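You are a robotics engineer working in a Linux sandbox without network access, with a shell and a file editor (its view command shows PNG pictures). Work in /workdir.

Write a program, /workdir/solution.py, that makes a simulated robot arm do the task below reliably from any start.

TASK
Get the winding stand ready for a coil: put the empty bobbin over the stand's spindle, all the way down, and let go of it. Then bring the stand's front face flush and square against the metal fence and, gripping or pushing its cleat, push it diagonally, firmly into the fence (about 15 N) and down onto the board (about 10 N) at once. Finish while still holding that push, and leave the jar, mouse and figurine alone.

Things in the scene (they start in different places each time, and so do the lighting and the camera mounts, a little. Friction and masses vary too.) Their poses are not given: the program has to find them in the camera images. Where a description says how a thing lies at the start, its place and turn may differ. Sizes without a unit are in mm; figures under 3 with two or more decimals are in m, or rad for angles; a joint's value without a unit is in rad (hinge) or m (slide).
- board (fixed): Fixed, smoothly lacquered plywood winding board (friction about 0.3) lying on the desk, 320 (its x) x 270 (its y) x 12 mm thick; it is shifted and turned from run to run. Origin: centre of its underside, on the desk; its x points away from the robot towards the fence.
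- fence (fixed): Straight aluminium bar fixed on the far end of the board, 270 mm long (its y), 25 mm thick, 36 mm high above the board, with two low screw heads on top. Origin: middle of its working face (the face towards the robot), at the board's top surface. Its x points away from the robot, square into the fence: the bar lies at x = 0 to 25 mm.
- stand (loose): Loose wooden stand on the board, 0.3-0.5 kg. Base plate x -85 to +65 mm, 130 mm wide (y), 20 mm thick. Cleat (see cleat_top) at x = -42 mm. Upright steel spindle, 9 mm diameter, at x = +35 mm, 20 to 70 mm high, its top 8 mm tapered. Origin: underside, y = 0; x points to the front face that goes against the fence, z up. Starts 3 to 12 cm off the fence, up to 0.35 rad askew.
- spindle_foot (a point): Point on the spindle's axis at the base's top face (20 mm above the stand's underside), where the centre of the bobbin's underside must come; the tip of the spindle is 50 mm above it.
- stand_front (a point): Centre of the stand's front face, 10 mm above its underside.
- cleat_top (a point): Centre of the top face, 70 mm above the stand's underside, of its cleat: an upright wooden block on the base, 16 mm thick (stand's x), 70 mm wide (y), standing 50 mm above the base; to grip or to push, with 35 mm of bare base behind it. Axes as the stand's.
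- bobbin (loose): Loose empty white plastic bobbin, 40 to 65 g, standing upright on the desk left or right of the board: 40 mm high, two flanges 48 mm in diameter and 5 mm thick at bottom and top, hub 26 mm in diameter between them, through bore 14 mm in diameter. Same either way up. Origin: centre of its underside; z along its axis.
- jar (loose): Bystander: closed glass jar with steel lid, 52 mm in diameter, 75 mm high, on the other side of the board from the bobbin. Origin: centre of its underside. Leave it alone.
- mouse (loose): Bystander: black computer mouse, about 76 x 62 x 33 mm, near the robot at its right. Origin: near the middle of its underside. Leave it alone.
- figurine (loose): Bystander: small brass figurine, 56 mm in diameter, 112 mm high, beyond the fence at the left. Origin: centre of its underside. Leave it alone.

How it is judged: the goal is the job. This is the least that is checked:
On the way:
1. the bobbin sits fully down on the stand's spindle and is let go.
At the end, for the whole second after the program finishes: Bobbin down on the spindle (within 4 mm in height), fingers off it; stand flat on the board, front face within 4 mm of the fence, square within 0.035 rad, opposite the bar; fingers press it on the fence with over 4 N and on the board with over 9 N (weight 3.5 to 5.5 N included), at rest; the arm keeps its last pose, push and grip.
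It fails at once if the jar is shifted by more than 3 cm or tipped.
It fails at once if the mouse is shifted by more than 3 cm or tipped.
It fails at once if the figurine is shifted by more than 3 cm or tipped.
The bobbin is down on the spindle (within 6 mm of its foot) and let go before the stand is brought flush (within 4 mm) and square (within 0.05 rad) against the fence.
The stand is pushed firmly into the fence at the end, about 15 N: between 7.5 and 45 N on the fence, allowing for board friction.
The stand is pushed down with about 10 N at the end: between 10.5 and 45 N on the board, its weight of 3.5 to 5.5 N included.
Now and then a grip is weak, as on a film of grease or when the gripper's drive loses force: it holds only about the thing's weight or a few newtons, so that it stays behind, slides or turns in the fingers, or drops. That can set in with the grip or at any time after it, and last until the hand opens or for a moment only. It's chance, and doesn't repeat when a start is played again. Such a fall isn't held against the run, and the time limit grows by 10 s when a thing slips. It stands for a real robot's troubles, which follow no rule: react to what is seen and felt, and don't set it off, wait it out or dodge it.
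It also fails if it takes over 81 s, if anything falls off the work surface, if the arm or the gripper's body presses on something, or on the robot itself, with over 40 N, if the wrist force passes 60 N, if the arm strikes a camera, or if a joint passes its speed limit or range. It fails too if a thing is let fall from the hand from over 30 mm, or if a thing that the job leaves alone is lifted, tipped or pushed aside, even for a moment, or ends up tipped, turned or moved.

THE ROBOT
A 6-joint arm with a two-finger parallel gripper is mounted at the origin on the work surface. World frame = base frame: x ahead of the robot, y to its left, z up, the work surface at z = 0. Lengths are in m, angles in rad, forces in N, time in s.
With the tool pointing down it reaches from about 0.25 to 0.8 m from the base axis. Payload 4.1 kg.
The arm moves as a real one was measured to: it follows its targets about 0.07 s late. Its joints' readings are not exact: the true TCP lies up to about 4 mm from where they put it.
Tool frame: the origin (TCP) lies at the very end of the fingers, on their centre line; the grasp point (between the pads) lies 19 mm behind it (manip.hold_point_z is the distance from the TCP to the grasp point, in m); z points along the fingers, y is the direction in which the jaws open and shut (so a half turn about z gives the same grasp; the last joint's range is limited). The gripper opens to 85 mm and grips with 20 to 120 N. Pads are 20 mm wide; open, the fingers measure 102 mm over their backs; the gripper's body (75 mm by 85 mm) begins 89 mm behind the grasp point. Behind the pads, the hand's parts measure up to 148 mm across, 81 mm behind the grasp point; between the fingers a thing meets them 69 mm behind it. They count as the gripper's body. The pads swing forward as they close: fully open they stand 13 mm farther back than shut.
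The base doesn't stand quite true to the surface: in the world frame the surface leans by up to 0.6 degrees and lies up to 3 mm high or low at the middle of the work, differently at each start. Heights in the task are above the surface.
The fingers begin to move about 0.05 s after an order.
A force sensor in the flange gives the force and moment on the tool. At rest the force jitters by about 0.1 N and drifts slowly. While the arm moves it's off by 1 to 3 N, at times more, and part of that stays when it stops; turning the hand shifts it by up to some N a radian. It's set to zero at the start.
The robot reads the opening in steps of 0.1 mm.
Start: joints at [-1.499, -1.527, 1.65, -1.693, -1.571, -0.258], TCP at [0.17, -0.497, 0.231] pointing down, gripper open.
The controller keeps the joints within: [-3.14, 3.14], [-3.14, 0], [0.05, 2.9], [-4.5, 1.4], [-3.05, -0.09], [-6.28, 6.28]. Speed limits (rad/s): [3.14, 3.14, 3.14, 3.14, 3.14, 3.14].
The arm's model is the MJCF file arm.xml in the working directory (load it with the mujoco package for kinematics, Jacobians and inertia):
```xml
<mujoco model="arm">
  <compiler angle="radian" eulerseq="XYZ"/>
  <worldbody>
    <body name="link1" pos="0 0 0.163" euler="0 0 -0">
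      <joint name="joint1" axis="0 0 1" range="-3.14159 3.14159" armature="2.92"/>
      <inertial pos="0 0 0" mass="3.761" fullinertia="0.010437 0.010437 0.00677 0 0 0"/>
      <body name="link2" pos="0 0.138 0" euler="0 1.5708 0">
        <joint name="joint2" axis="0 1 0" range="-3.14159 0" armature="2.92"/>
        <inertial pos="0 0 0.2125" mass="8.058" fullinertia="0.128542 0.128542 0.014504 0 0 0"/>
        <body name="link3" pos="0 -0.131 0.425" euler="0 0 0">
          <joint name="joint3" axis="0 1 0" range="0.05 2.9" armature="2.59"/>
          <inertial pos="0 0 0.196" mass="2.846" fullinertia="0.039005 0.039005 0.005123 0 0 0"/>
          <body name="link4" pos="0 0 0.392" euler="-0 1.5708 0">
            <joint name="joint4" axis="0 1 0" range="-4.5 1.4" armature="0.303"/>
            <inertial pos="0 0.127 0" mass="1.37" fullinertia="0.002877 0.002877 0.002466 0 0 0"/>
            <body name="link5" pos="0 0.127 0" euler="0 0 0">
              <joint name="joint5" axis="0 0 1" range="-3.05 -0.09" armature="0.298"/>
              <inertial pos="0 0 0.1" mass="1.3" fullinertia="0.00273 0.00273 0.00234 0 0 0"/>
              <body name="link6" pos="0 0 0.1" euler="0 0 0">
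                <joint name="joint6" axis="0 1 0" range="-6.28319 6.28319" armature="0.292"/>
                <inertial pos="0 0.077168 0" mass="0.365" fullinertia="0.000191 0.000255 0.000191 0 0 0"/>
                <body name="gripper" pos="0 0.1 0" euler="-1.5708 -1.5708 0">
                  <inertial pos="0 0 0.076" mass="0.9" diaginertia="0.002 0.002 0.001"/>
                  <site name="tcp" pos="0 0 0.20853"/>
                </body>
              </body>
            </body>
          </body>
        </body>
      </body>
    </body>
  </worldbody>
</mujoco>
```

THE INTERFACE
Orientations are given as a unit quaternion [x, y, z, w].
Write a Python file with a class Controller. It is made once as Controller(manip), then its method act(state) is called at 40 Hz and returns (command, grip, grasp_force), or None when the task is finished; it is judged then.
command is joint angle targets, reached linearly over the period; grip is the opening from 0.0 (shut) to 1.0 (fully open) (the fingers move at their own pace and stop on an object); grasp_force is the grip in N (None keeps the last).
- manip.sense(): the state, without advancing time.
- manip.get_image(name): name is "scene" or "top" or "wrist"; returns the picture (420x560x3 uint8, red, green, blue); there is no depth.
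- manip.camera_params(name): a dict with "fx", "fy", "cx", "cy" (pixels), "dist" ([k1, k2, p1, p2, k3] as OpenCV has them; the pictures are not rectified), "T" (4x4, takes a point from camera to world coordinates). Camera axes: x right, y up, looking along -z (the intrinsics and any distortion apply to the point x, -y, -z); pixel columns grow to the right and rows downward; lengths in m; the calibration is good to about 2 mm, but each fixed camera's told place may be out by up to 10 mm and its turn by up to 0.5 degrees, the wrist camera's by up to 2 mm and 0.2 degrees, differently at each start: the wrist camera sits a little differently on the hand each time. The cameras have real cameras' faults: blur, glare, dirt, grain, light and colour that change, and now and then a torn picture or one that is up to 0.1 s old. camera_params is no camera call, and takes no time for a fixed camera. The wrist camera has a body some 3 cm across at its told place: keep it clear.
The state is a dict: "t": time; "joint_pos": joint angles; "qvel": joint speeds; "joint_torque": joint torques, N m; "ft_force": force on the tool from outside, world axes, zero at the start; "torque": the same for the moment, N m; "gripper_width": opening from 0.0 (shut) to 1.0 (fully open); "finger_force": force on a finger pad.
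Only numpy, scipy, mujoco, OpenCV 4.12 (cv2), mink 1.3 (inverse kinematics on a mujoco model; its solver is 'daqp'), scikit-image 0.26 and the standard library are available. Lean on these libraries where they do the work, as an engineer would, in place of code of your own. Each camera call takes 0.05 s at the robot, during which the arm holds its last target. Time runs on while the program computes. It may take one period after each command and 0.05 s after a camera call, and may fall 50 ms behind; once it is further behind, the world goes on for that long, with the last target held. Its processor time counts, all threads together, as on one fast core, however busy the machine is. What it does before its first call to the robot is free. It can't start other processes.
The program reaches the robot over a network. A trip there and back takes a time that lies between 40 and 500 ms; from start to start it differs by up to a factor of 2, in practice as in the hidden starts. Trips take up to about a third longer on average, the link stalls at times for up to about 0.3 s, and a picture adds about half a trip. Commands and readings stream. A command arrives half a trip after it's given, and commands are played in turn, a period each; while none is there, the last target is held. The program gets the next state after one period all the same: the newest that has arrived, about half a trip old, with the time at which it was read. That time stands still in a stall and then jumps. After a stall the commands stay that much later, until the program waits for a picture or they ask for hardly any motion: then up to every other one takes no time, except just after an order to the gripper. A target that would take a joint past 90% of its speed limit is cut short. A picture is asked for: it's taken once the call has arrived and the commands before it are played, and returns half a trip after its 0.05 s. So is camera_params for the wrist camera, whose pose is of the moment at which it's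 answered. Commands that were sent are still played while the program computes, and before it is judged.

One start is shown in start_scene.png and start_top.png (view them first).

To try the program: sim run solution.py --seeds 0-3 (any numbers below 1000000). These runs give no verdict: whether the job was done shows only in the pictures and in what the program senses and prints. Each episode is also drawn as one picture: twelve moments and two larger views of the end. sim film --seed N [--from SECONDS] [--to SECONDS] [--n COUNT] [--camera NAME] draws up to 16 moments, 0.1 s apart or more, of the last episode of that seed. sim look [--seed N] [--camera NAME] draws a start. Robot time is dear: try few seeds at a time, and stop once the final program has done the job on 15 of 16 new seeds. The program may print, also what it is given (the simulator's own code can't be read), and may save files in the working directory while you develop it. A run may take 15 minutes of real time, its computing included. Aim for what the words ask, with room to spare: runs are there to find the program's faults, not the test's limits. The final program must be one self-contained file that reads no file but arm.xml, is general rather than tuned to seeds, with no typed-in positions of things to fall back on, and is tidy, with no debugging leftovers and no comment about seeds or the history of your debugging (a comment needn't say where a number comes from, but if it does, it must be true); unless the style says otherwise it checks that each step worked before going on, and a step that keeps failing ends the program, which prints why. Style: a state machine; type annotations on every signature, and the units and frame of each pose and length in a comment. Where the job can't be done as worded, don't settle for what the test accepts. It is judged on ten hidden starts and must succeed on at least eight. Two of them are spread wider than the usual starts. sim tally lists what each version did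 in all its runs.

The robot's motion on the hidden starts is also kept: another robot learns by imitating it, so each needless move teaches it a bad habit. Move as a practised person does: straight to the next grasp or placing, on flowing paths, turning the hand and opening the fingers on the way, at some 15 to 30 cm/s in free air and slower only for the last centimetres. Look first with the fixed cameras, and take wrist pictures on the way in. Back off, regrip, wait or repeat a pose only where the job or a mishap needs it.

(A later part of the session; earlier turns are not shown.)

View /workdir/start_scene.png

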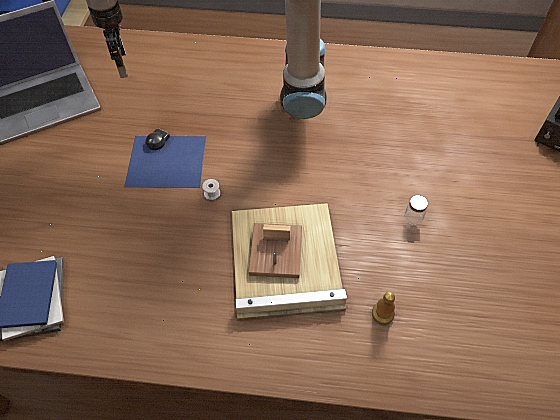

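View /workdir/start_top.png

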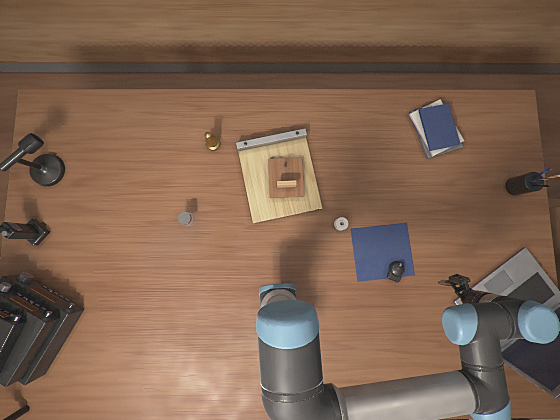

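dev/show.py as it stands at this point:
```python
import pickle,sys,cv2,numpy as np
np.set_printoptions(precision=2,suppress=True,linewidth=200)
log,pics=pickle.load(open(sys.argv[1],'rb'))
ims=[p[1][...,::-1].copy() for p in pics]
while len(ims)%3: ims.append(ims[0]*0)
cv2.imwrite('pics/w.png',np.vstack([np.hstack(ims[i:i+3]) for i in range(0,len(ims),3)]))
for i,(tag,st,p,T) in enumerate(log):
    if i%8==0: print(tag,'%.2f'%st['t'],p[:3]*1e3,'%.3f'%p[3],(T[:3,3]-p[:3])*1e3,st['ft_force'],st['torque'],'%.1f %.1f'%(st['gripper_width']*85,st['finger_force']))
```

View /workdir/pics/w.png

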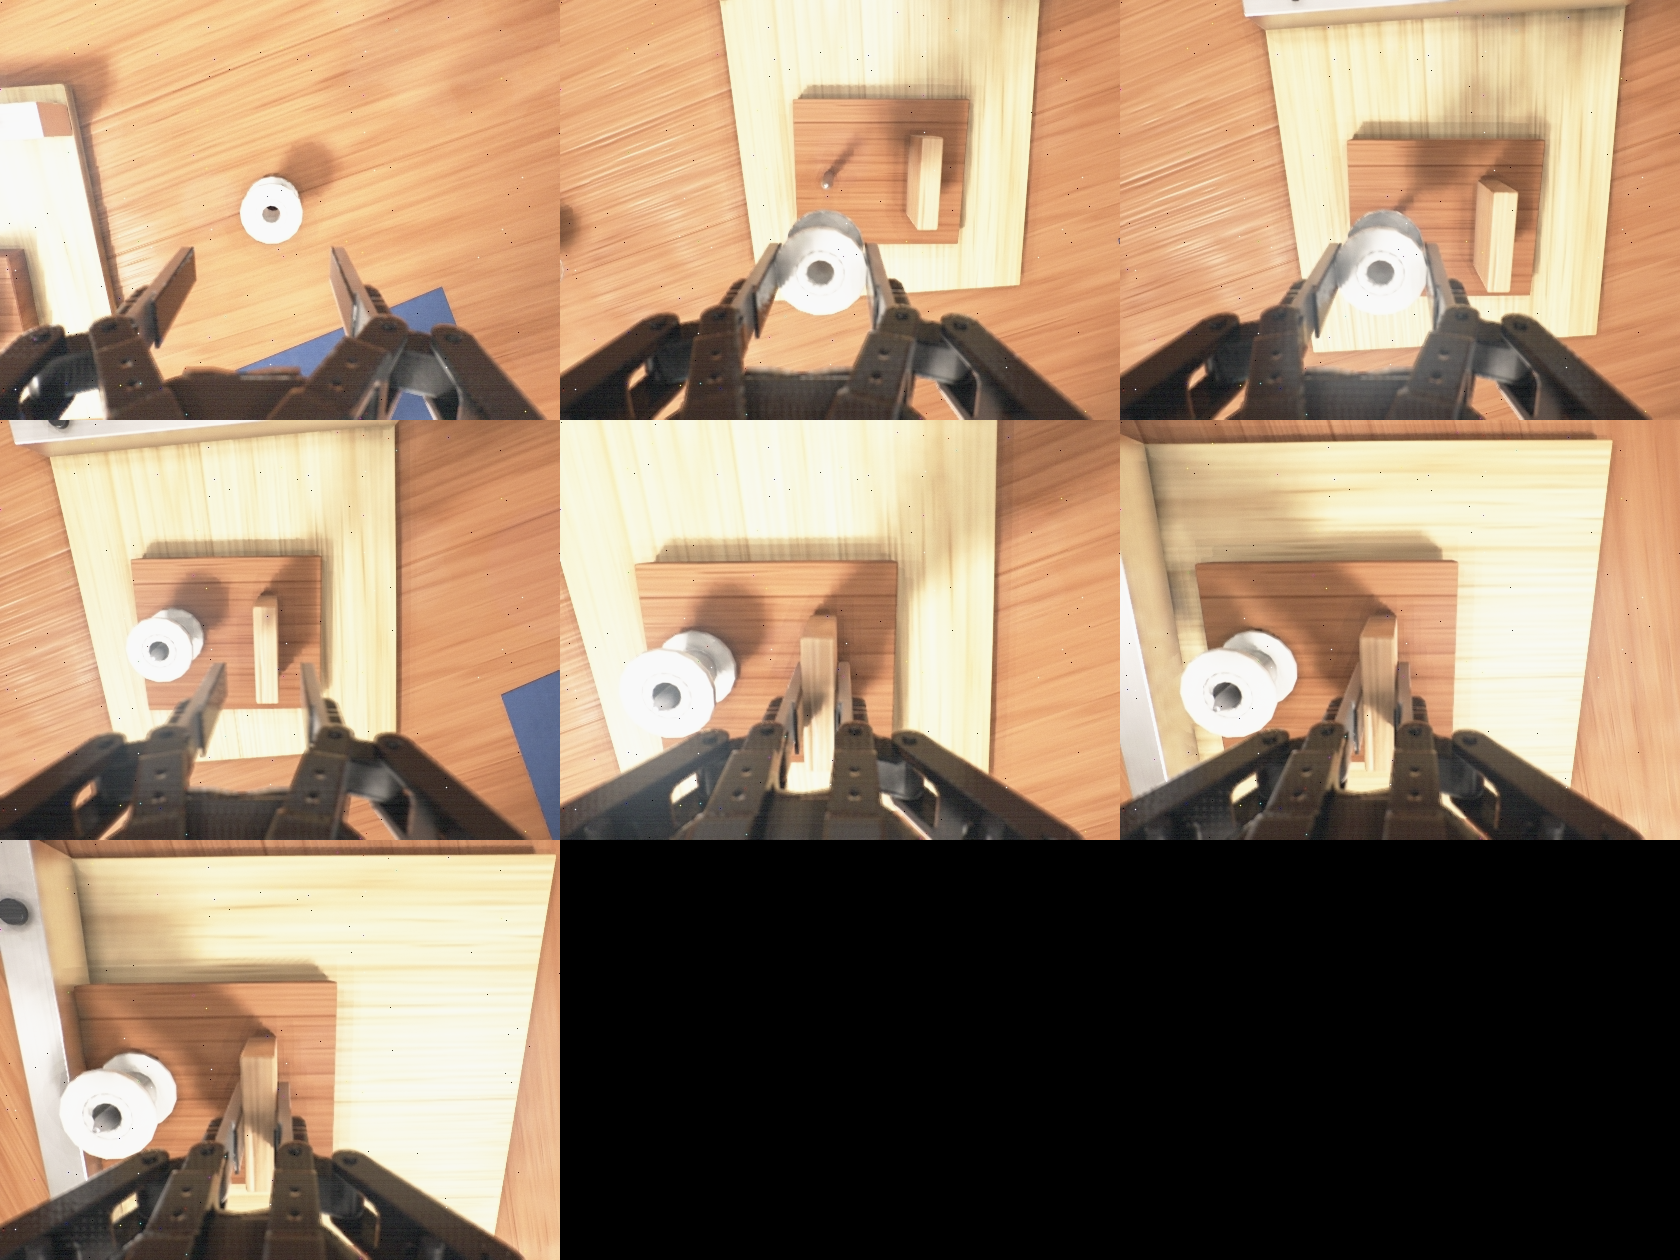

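```bash
cd /workdir; cat > solution.py <<'E'
"""Put the bobbin on the winding stand, then press the stand against the fence.

Lengths are in m, angles in rad, forces in N, moments in N m and times in s.
A thing's pose is [x, y, z, yaw] of its origin in the world (base) frame.
A hand pose is [x, y, z, yaw, tilt] of the TCP in the world frame: yaw is the heading of the
tool's x axis (the camera's side), tilt turns the hand about its jaw axis and is 0 pointing down.
"""
from __future__ import annotations

import itertools
from collections import Counter, deque
from dataclasses import dataclass
from enum import Enum, IntEnum, auto
from typing import Any, Callable, Generator, Iterator, Sequence

import cv2
import mink
import mujoco
import numpy as np
from scipy import ndimage
from scipy.interpolate import BSpline
from scipy.optimize import least_squares

cv2.setNumThreads(1)
Array = np.ndarray
UP = np.array([0.0, 0.0, 1.0])

# The things: lengths in m, each in its own frame. A box is [lower corner, upper corner].
BOARD_TOP = 0.012
BOARD = np.array([[-0.280, -0.135, -BOARD_TOP], [0.040, 0.135, 0.0]])  # roughly, fence frame
FENCE_BAR = np.array([[0.0, -0.135, 0.0], [0.025, 0.135, 0.036]])
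FENCE_SCREWS = np.array([[0.0125, -0.1, 0.038], [0.0125, 0.1, 0.038]])
SCREW_RADIUS = 0.006
STAND_BASE = np.array([[-0.085, -0.065, 0.0], [0.065, 0.065, 0.020]])
STAND_CLEAT = np.array([[-0.050, -0.035, 0.020], [-0.034, 0.035, 0.070]])
STAND_CENTRE = np.array([-0.010, 0.0, 0.0])
STAND_FRONT = np.array([0.065, 0.0, 0.0])
SPINDLE_FOOT = np.array([0.035, 0.0, 0.020])
SPINDLE_LENGTH = 0.050
BOBBIN_HEIGHT, FLANGE_THICKNESS = 0.040, 0.005
FLANGE_RADIUS, HUB_RADIUS, BORE_RADIUS = 0.024, 0.013, 0.007

# The hand: lengths in m.
PERIOD = 0.025
FULL_OPENING = 0.085
BOBBIN_OPENING, CLEAT_OPENING = 0.070, 0.042
BOBBIN_WIDTHS, CLEAT_WIDTHS = (0.043, 0.051), (0.012, 0.019)  # opening read in a good grip
BOBBIN_GRIP, CLEAT_GRIP = 20.0, 35.0  # N
FLANGE_DEPTH = 0.022  # TCP beyond the middle of the flange that it grips
CLEAT_GRASP = np.array([-0.042, 0.0, 0.029])  # TCP in the stand's frame

# Motion: speeds in m/s, lengths in m.
TRAVEL_SPEED, APPROACH_SPEED, TOUCH_SPEED, CREEP_SPEED = 0.27, 0.15, 0.008, 0.003
ACCELERATION = 0.8  # m/s^2
PATH_SCALE = np.array([1.0, 1.0, 1.0, 0.17, 0.25])  # m of path per unit of a hand pose
CLEARANCE = 0.015  # wanted between the hand and the things around it
STAND_LIFT = 0.008  # the stand is carried this high above the board
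STAGING_GAP = 0.010  # and looked at this far from the fence

# The final push.
FENCE_PUSH = 18.0  # N: 15 for the fence and 3 for the board's friction
BOARD_LOAD = 15.5  # N: the stand's weight and the push down
FORCE_GAIN = 0.09e-3  # m/s per N
MOMENT_GAIN = 0.03  # rad/s per N m
MOMENT_BAND = 0.25  # N m: a moment under this means the whole front face bears

MAX_VISITS = 5  # a state entered more often than this ends the program


# ------------------------------------------------------------------------------ geometry

def wrap(angle: float, period: float = 2 * np.pi) -> float:
    """The angle of least size that equals `angle` modulo `period`."""
    return (angle + period / 2) % period - period / 2


def turn(yaw: float) -> Array:
    """Rotation matrix about the vertical."""
    c, s = np.cos(yaw), np.sin(yaw)
    return np.array([[c, -s, 0.0], [s, c, 0.0], [0.0, 0.0, 1.0]])


def to_world(pose: Array, points: Array) -> Array:
    """Points (m) from a thing's frame into the world frame."""
    return points @ turn(pose[3]).T + pose[:3]


def to_local(pose: Array, points: Array) -> Array:
    """Points (m) from the world frame into a thing's frame."""
    return (points - pose[:3]) @ turn(pose[3])


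def placed(local: Array, world: Array, yaw: float) -> Array:
    """The pose with this yaw that puts a thing's point `local` at the point `world` (m)."""
    return np.r_[world - turn(yaw) @ local, yaw]


def hand_pose(tcp: Array, yaw: float, tilt: float = 0.0) -> Array:
    """Hand pose with the TCP at a world point (m)."""
    return np.r_[tcp[:3], yaw, tilt]


def hand_frame(hand: Array) -> Array:
    """4x4 transform from the tool frame to the world frame."""
    c, s = np.cos(hand[4]), np.sin(hand[4])
    frame = np.eye(4)
    frame[:3, :3] = turn(hand[3]) @ np.array([[c, 0.0, -s], [0.0, -1.0, 0.0], [-s, 0.0, -c]])
    frame[:3, 3] = hand[:3]
    return frame


def corners(box: Array) -> Array:
    """The eight corners of a box, in its frame (m)."""
    return np.array(list(itertools.product(*box.T)))


def circle(centre: Sequence[float], radius: float, count: int = 16) -> Array:
    """Points of a level circle, in the frame of its centre (m)."""
    angles = np.arange(count) * 2 * np.pi / count
    return np.asarray(centre) + radius * np.c_[np.cos(angles), np.sin(angles), np.zeros(count)]


def cylinder(foot: Array, radius: float, height: float) -> Array:
    """Points on both rims of an upright cylinder, in the frame of its foot (m)."""
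    return np.r_[circle(foot, radius), circle(foot + height * UP, radius)]


def hand_boxes(opening: float) -> Array:
    """Boxes around the gripper's body, fingers and links, in the tool frame (m)."""
    half = opening / 2
    side = np.array([[[-0.012, half, -0.035], [0.012, half + 0.010, 0.0]],
                     [[-0.013, half, -0.075], [0.013, half + 0.026, -0.035]],
                     [[-0.018, half - 0.004, -0.110], [0.018, 0.078, -0.075]]])
    body = np.array([[[-0.038, -0.045, -0.160], [0.038, 0.045, -0.108]]])
    return np.r_[body, side, np.sort(side * [1, -1, 1], axis=1)]


def clearance(hand: Array, boxes: Array, balls: Array) -> float:
    """Least distance (m) from tool-frame boxes to balls [x, y, z, radius] in the world frame."""
    frame = hand_frame(hand)
    centres = ((balls[:, :3] - frame[:3, 3]) @ frame[:3, :3])[:, None]
    gaps = np.linalg.norm(centres - np.clip(centres, boxes[:, 0], boxes[:, 1]), axis=2)
    return float((gaps - balls[:, 3:]).min())


# ------------------------------------------------------------------------------ outlines

class Cue(IntEnum):
    """The quality of colour that rises across an edge; a row of CUE_WEIGHTS."""
    LIGHT = 0
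    BLUE = 1
    GREY = 2
    PALE = 3
    BRASS = 4


# Weights of the logarithms of red, green and blue.
CUE_WEIGHTS = np.float32([[0.3, 0.5, 0.2], [0, 0, 1], [-1, 0, 1], [-1, 2, 0], [0, 1, -1]])

# An outline has one row [x, y, z, nx, ny, cue] per edge point, in the thing's frame (m), with
# the level normal n pointing to where the cue is higher. A model makes the outline that is seen
# from an eye (m, thing's frame), with the points about a given spacing (m) apart.
Model = Callable[[Array, float], Array]


def rim(centre: Sequence[float], radius: float, outward: int, cue: Cue, spacing: float) -> Array:
    """Outline of a level circle; `outward` is 1 if the cue is higher outside it, else -1."""
    count = max(10, round(4 * np.pi * radius / spacing))
    normals = outward * circle((0, 0, 0), 1.0, count)[:, :2]
    return np.c_[circle(centre, radius, count), normals, np.full(count, cue)]


def box_top(box: Array, outward: int, cue: Cue, spacing: float) -> Array:
    """Outline of the top face of a box."""
    rows = []
    for axis, end in itertools.product((0, 1), (0, 1)):
        low, high = box[:, 1 - axis]
        count = max(2, round((high - low) / spacing))
        side = np.zeros((count, 6))
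        side[:, axis] = box[end, axis]
        side[:, 1 - axis] = low + (high - low) * (np.arange(count) + 0.5) / count
        side[:, 2], side[:, 3 + axis], side[:, 5] = box[1, 2], outward * (2 * end - 1), cue
        rows.append(side)
    return np.vstack(rows)


def fence_model(eye: Array, spacing: float) -> Array:
    """The grey top of the bar and its dark screw heads."""
    screws = [rim(screw, SCREW_RADIUS, 1, Cue.LIGHT, spacing) for screw in FENCE_SCREWS]
    return np.vstack([box_top(FENCE_BAR, -1, Cue.GREY, spacing), *screws])


def stand_model(eye: Array, spacing: float) -> Array:
    """The dark base's silhouette, where the cleat doesn't hide it, and the cleat's pale top."""
    base = box_top(STAND_BASE, 1, Cue.PALE, spacing)
    base[((eye[:2] - base[:, :2]) * base[:, 3:5]).sum(1) > 0, 2] = 0.0
    crossings = (STAND_CLEAT[:, None] - base[:, :3]) / (eye - base[:, :3] + 1e-9)
    hidden = crossings.min(0).max(1) < crossings.max(0).min(1)
    return np.vstack([base[~hidden], box_top(STAND_CLEAT, -1, Cue.PALE, 0.6 * spacing)])


def bobbin_model(eye: Array, spacing: float) -> Array:
    """An upright bobbin's white top flange and dark bore."""
    top = (0, 0, BOBBIN_HEIGHT)
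    return np.vstack([rim(top, FLANGE_RADIUS, -1, Cue.BLUE, spacing),
                      rim(top, BORE_RADIUS, 1, Cue.BLUE, spacing)])


def fallen_model(eye: Array, spacing: float) -> Array:
    """Silhouette of a bobbin on its side: origin under its middle, x along its axis."""
    outer, inner = BOBBIN_HEIGHT / 2, BOBBIN_HEIGHT / 2 - FLANGE_THICKNESS
    hulls = []
    for start, length, radius in ((-outer, FLANGE_THICKNESS, FLANGE_RADIUS),
                                  (inner, FLANGE_THICKNESS, FLANGE_RADIUS),
                                  (-inner, 2 * inner, HUB_RADIUS)):
        rays = cylinder(start * UP, radius, length)[:, ::-1] + FLANGE_RADIUS * UP - eye
        flat = eye[:2] + rays[:, :2] * (FLANGE_RADIUS - eye[2]) / rays[:, 2:]
        hulls.append(cv2.convexHull(np.float32(flat))[:, 0])
    rows = []
    for hull in hulls:
        sides = np.roll(hull, -1, axis=0) - hull
        lengths = np.linalg.norm(sides, axis=1)
        ends = np.cumsum(lengths)
        for distance in np.arange(0, ends[-1], spacing / 3):
            k = np.searchsorted(ends, distance)
            along = sides[k] / lengths[k]
            x, y = hull[k] + along * (distance - ends[k] + lengths[k])
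            if all(other is hull or cv2.pointPolygonTest(other, (x, y), False) < 0
                   for other in hulls):
                rows.append([x, y, FLANGE_RADIUS, -along[1], along[0], Cue.BLUE])
    return np.array(rows)


@dataclass(frozen=True)
class Bystander:
    """A thing to keep clear of, found by one rim and taken for an upright cylinder (m)."""
    radius: float
    height: float
    rim_radius: float
    rim_height: float
    outward: int
    cue: Cue

    def model(self, eye: Array, spacing: float) -> Array:
        return rim((0, 0, self.rim_height), self.rim_radius, self.outward, self.cue, spacing)


JAR = Bystander(0.026, 0.075, 0.026, 0.075, -1, Cue.GREY)
MOUSE = Bystander(0.040, 0.033, 0.033, 0.012, 1, Cue.LIGHT)
FIGURINE = Bystander(0.028, 0.112, 0.028, 0.008, -1, Cue.BRASS)


# ------------------------------------------------------------------------------ vision

class Picture:
    """A camera picture with its calibration; `frame` takes camera to world coordinates (m)."""

    def __init__(self, image: Array, params: dict[str, Any], frame: Array) -> None:
        self.focal = np.array([params["fx"], params["fy"]])
        self.middle = np.array([params["cx"], params["cy"]])
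        self.distortion = np.asarray(params["dist"], float)
        self.axes = frame[:3, :3] * [1, -1, -1]
        self.eye = frame[:3, 3].copy()
        logs = np.log(cv2.medianBlur(image, 3).astype(np.float32) + 20)
        self.cues = [cv2.transform(logs, weights[None]) for weights in CUE_WEIGHTS]
        self.clear = np.zeros(image.shape[:2], np.uint8)
        self.clear[3:-3, 3:-3] = 1

    def project(self, points: Array) -> Array:
        """Pixels of world points (m). The lens model is capped outside the field of view."""
        local = (points - self.eye) @ self.axes
        depth = np.maximum(local[..., 2], 0.01)
        x, y = local[..., 0] / depth, local[..., 1] / depth
        k1, k2, p1, p2, k3 = self.distortion
        r2 = np.minimum(x * x + y * y, 1.3)
        gain = 1 + r2 * (k1 + r2 * (k2 + r2 * k3))
        bent = np.stack([x * gain + 2 * p1 * x * y + p2 * (r2 + 2 * x * x),
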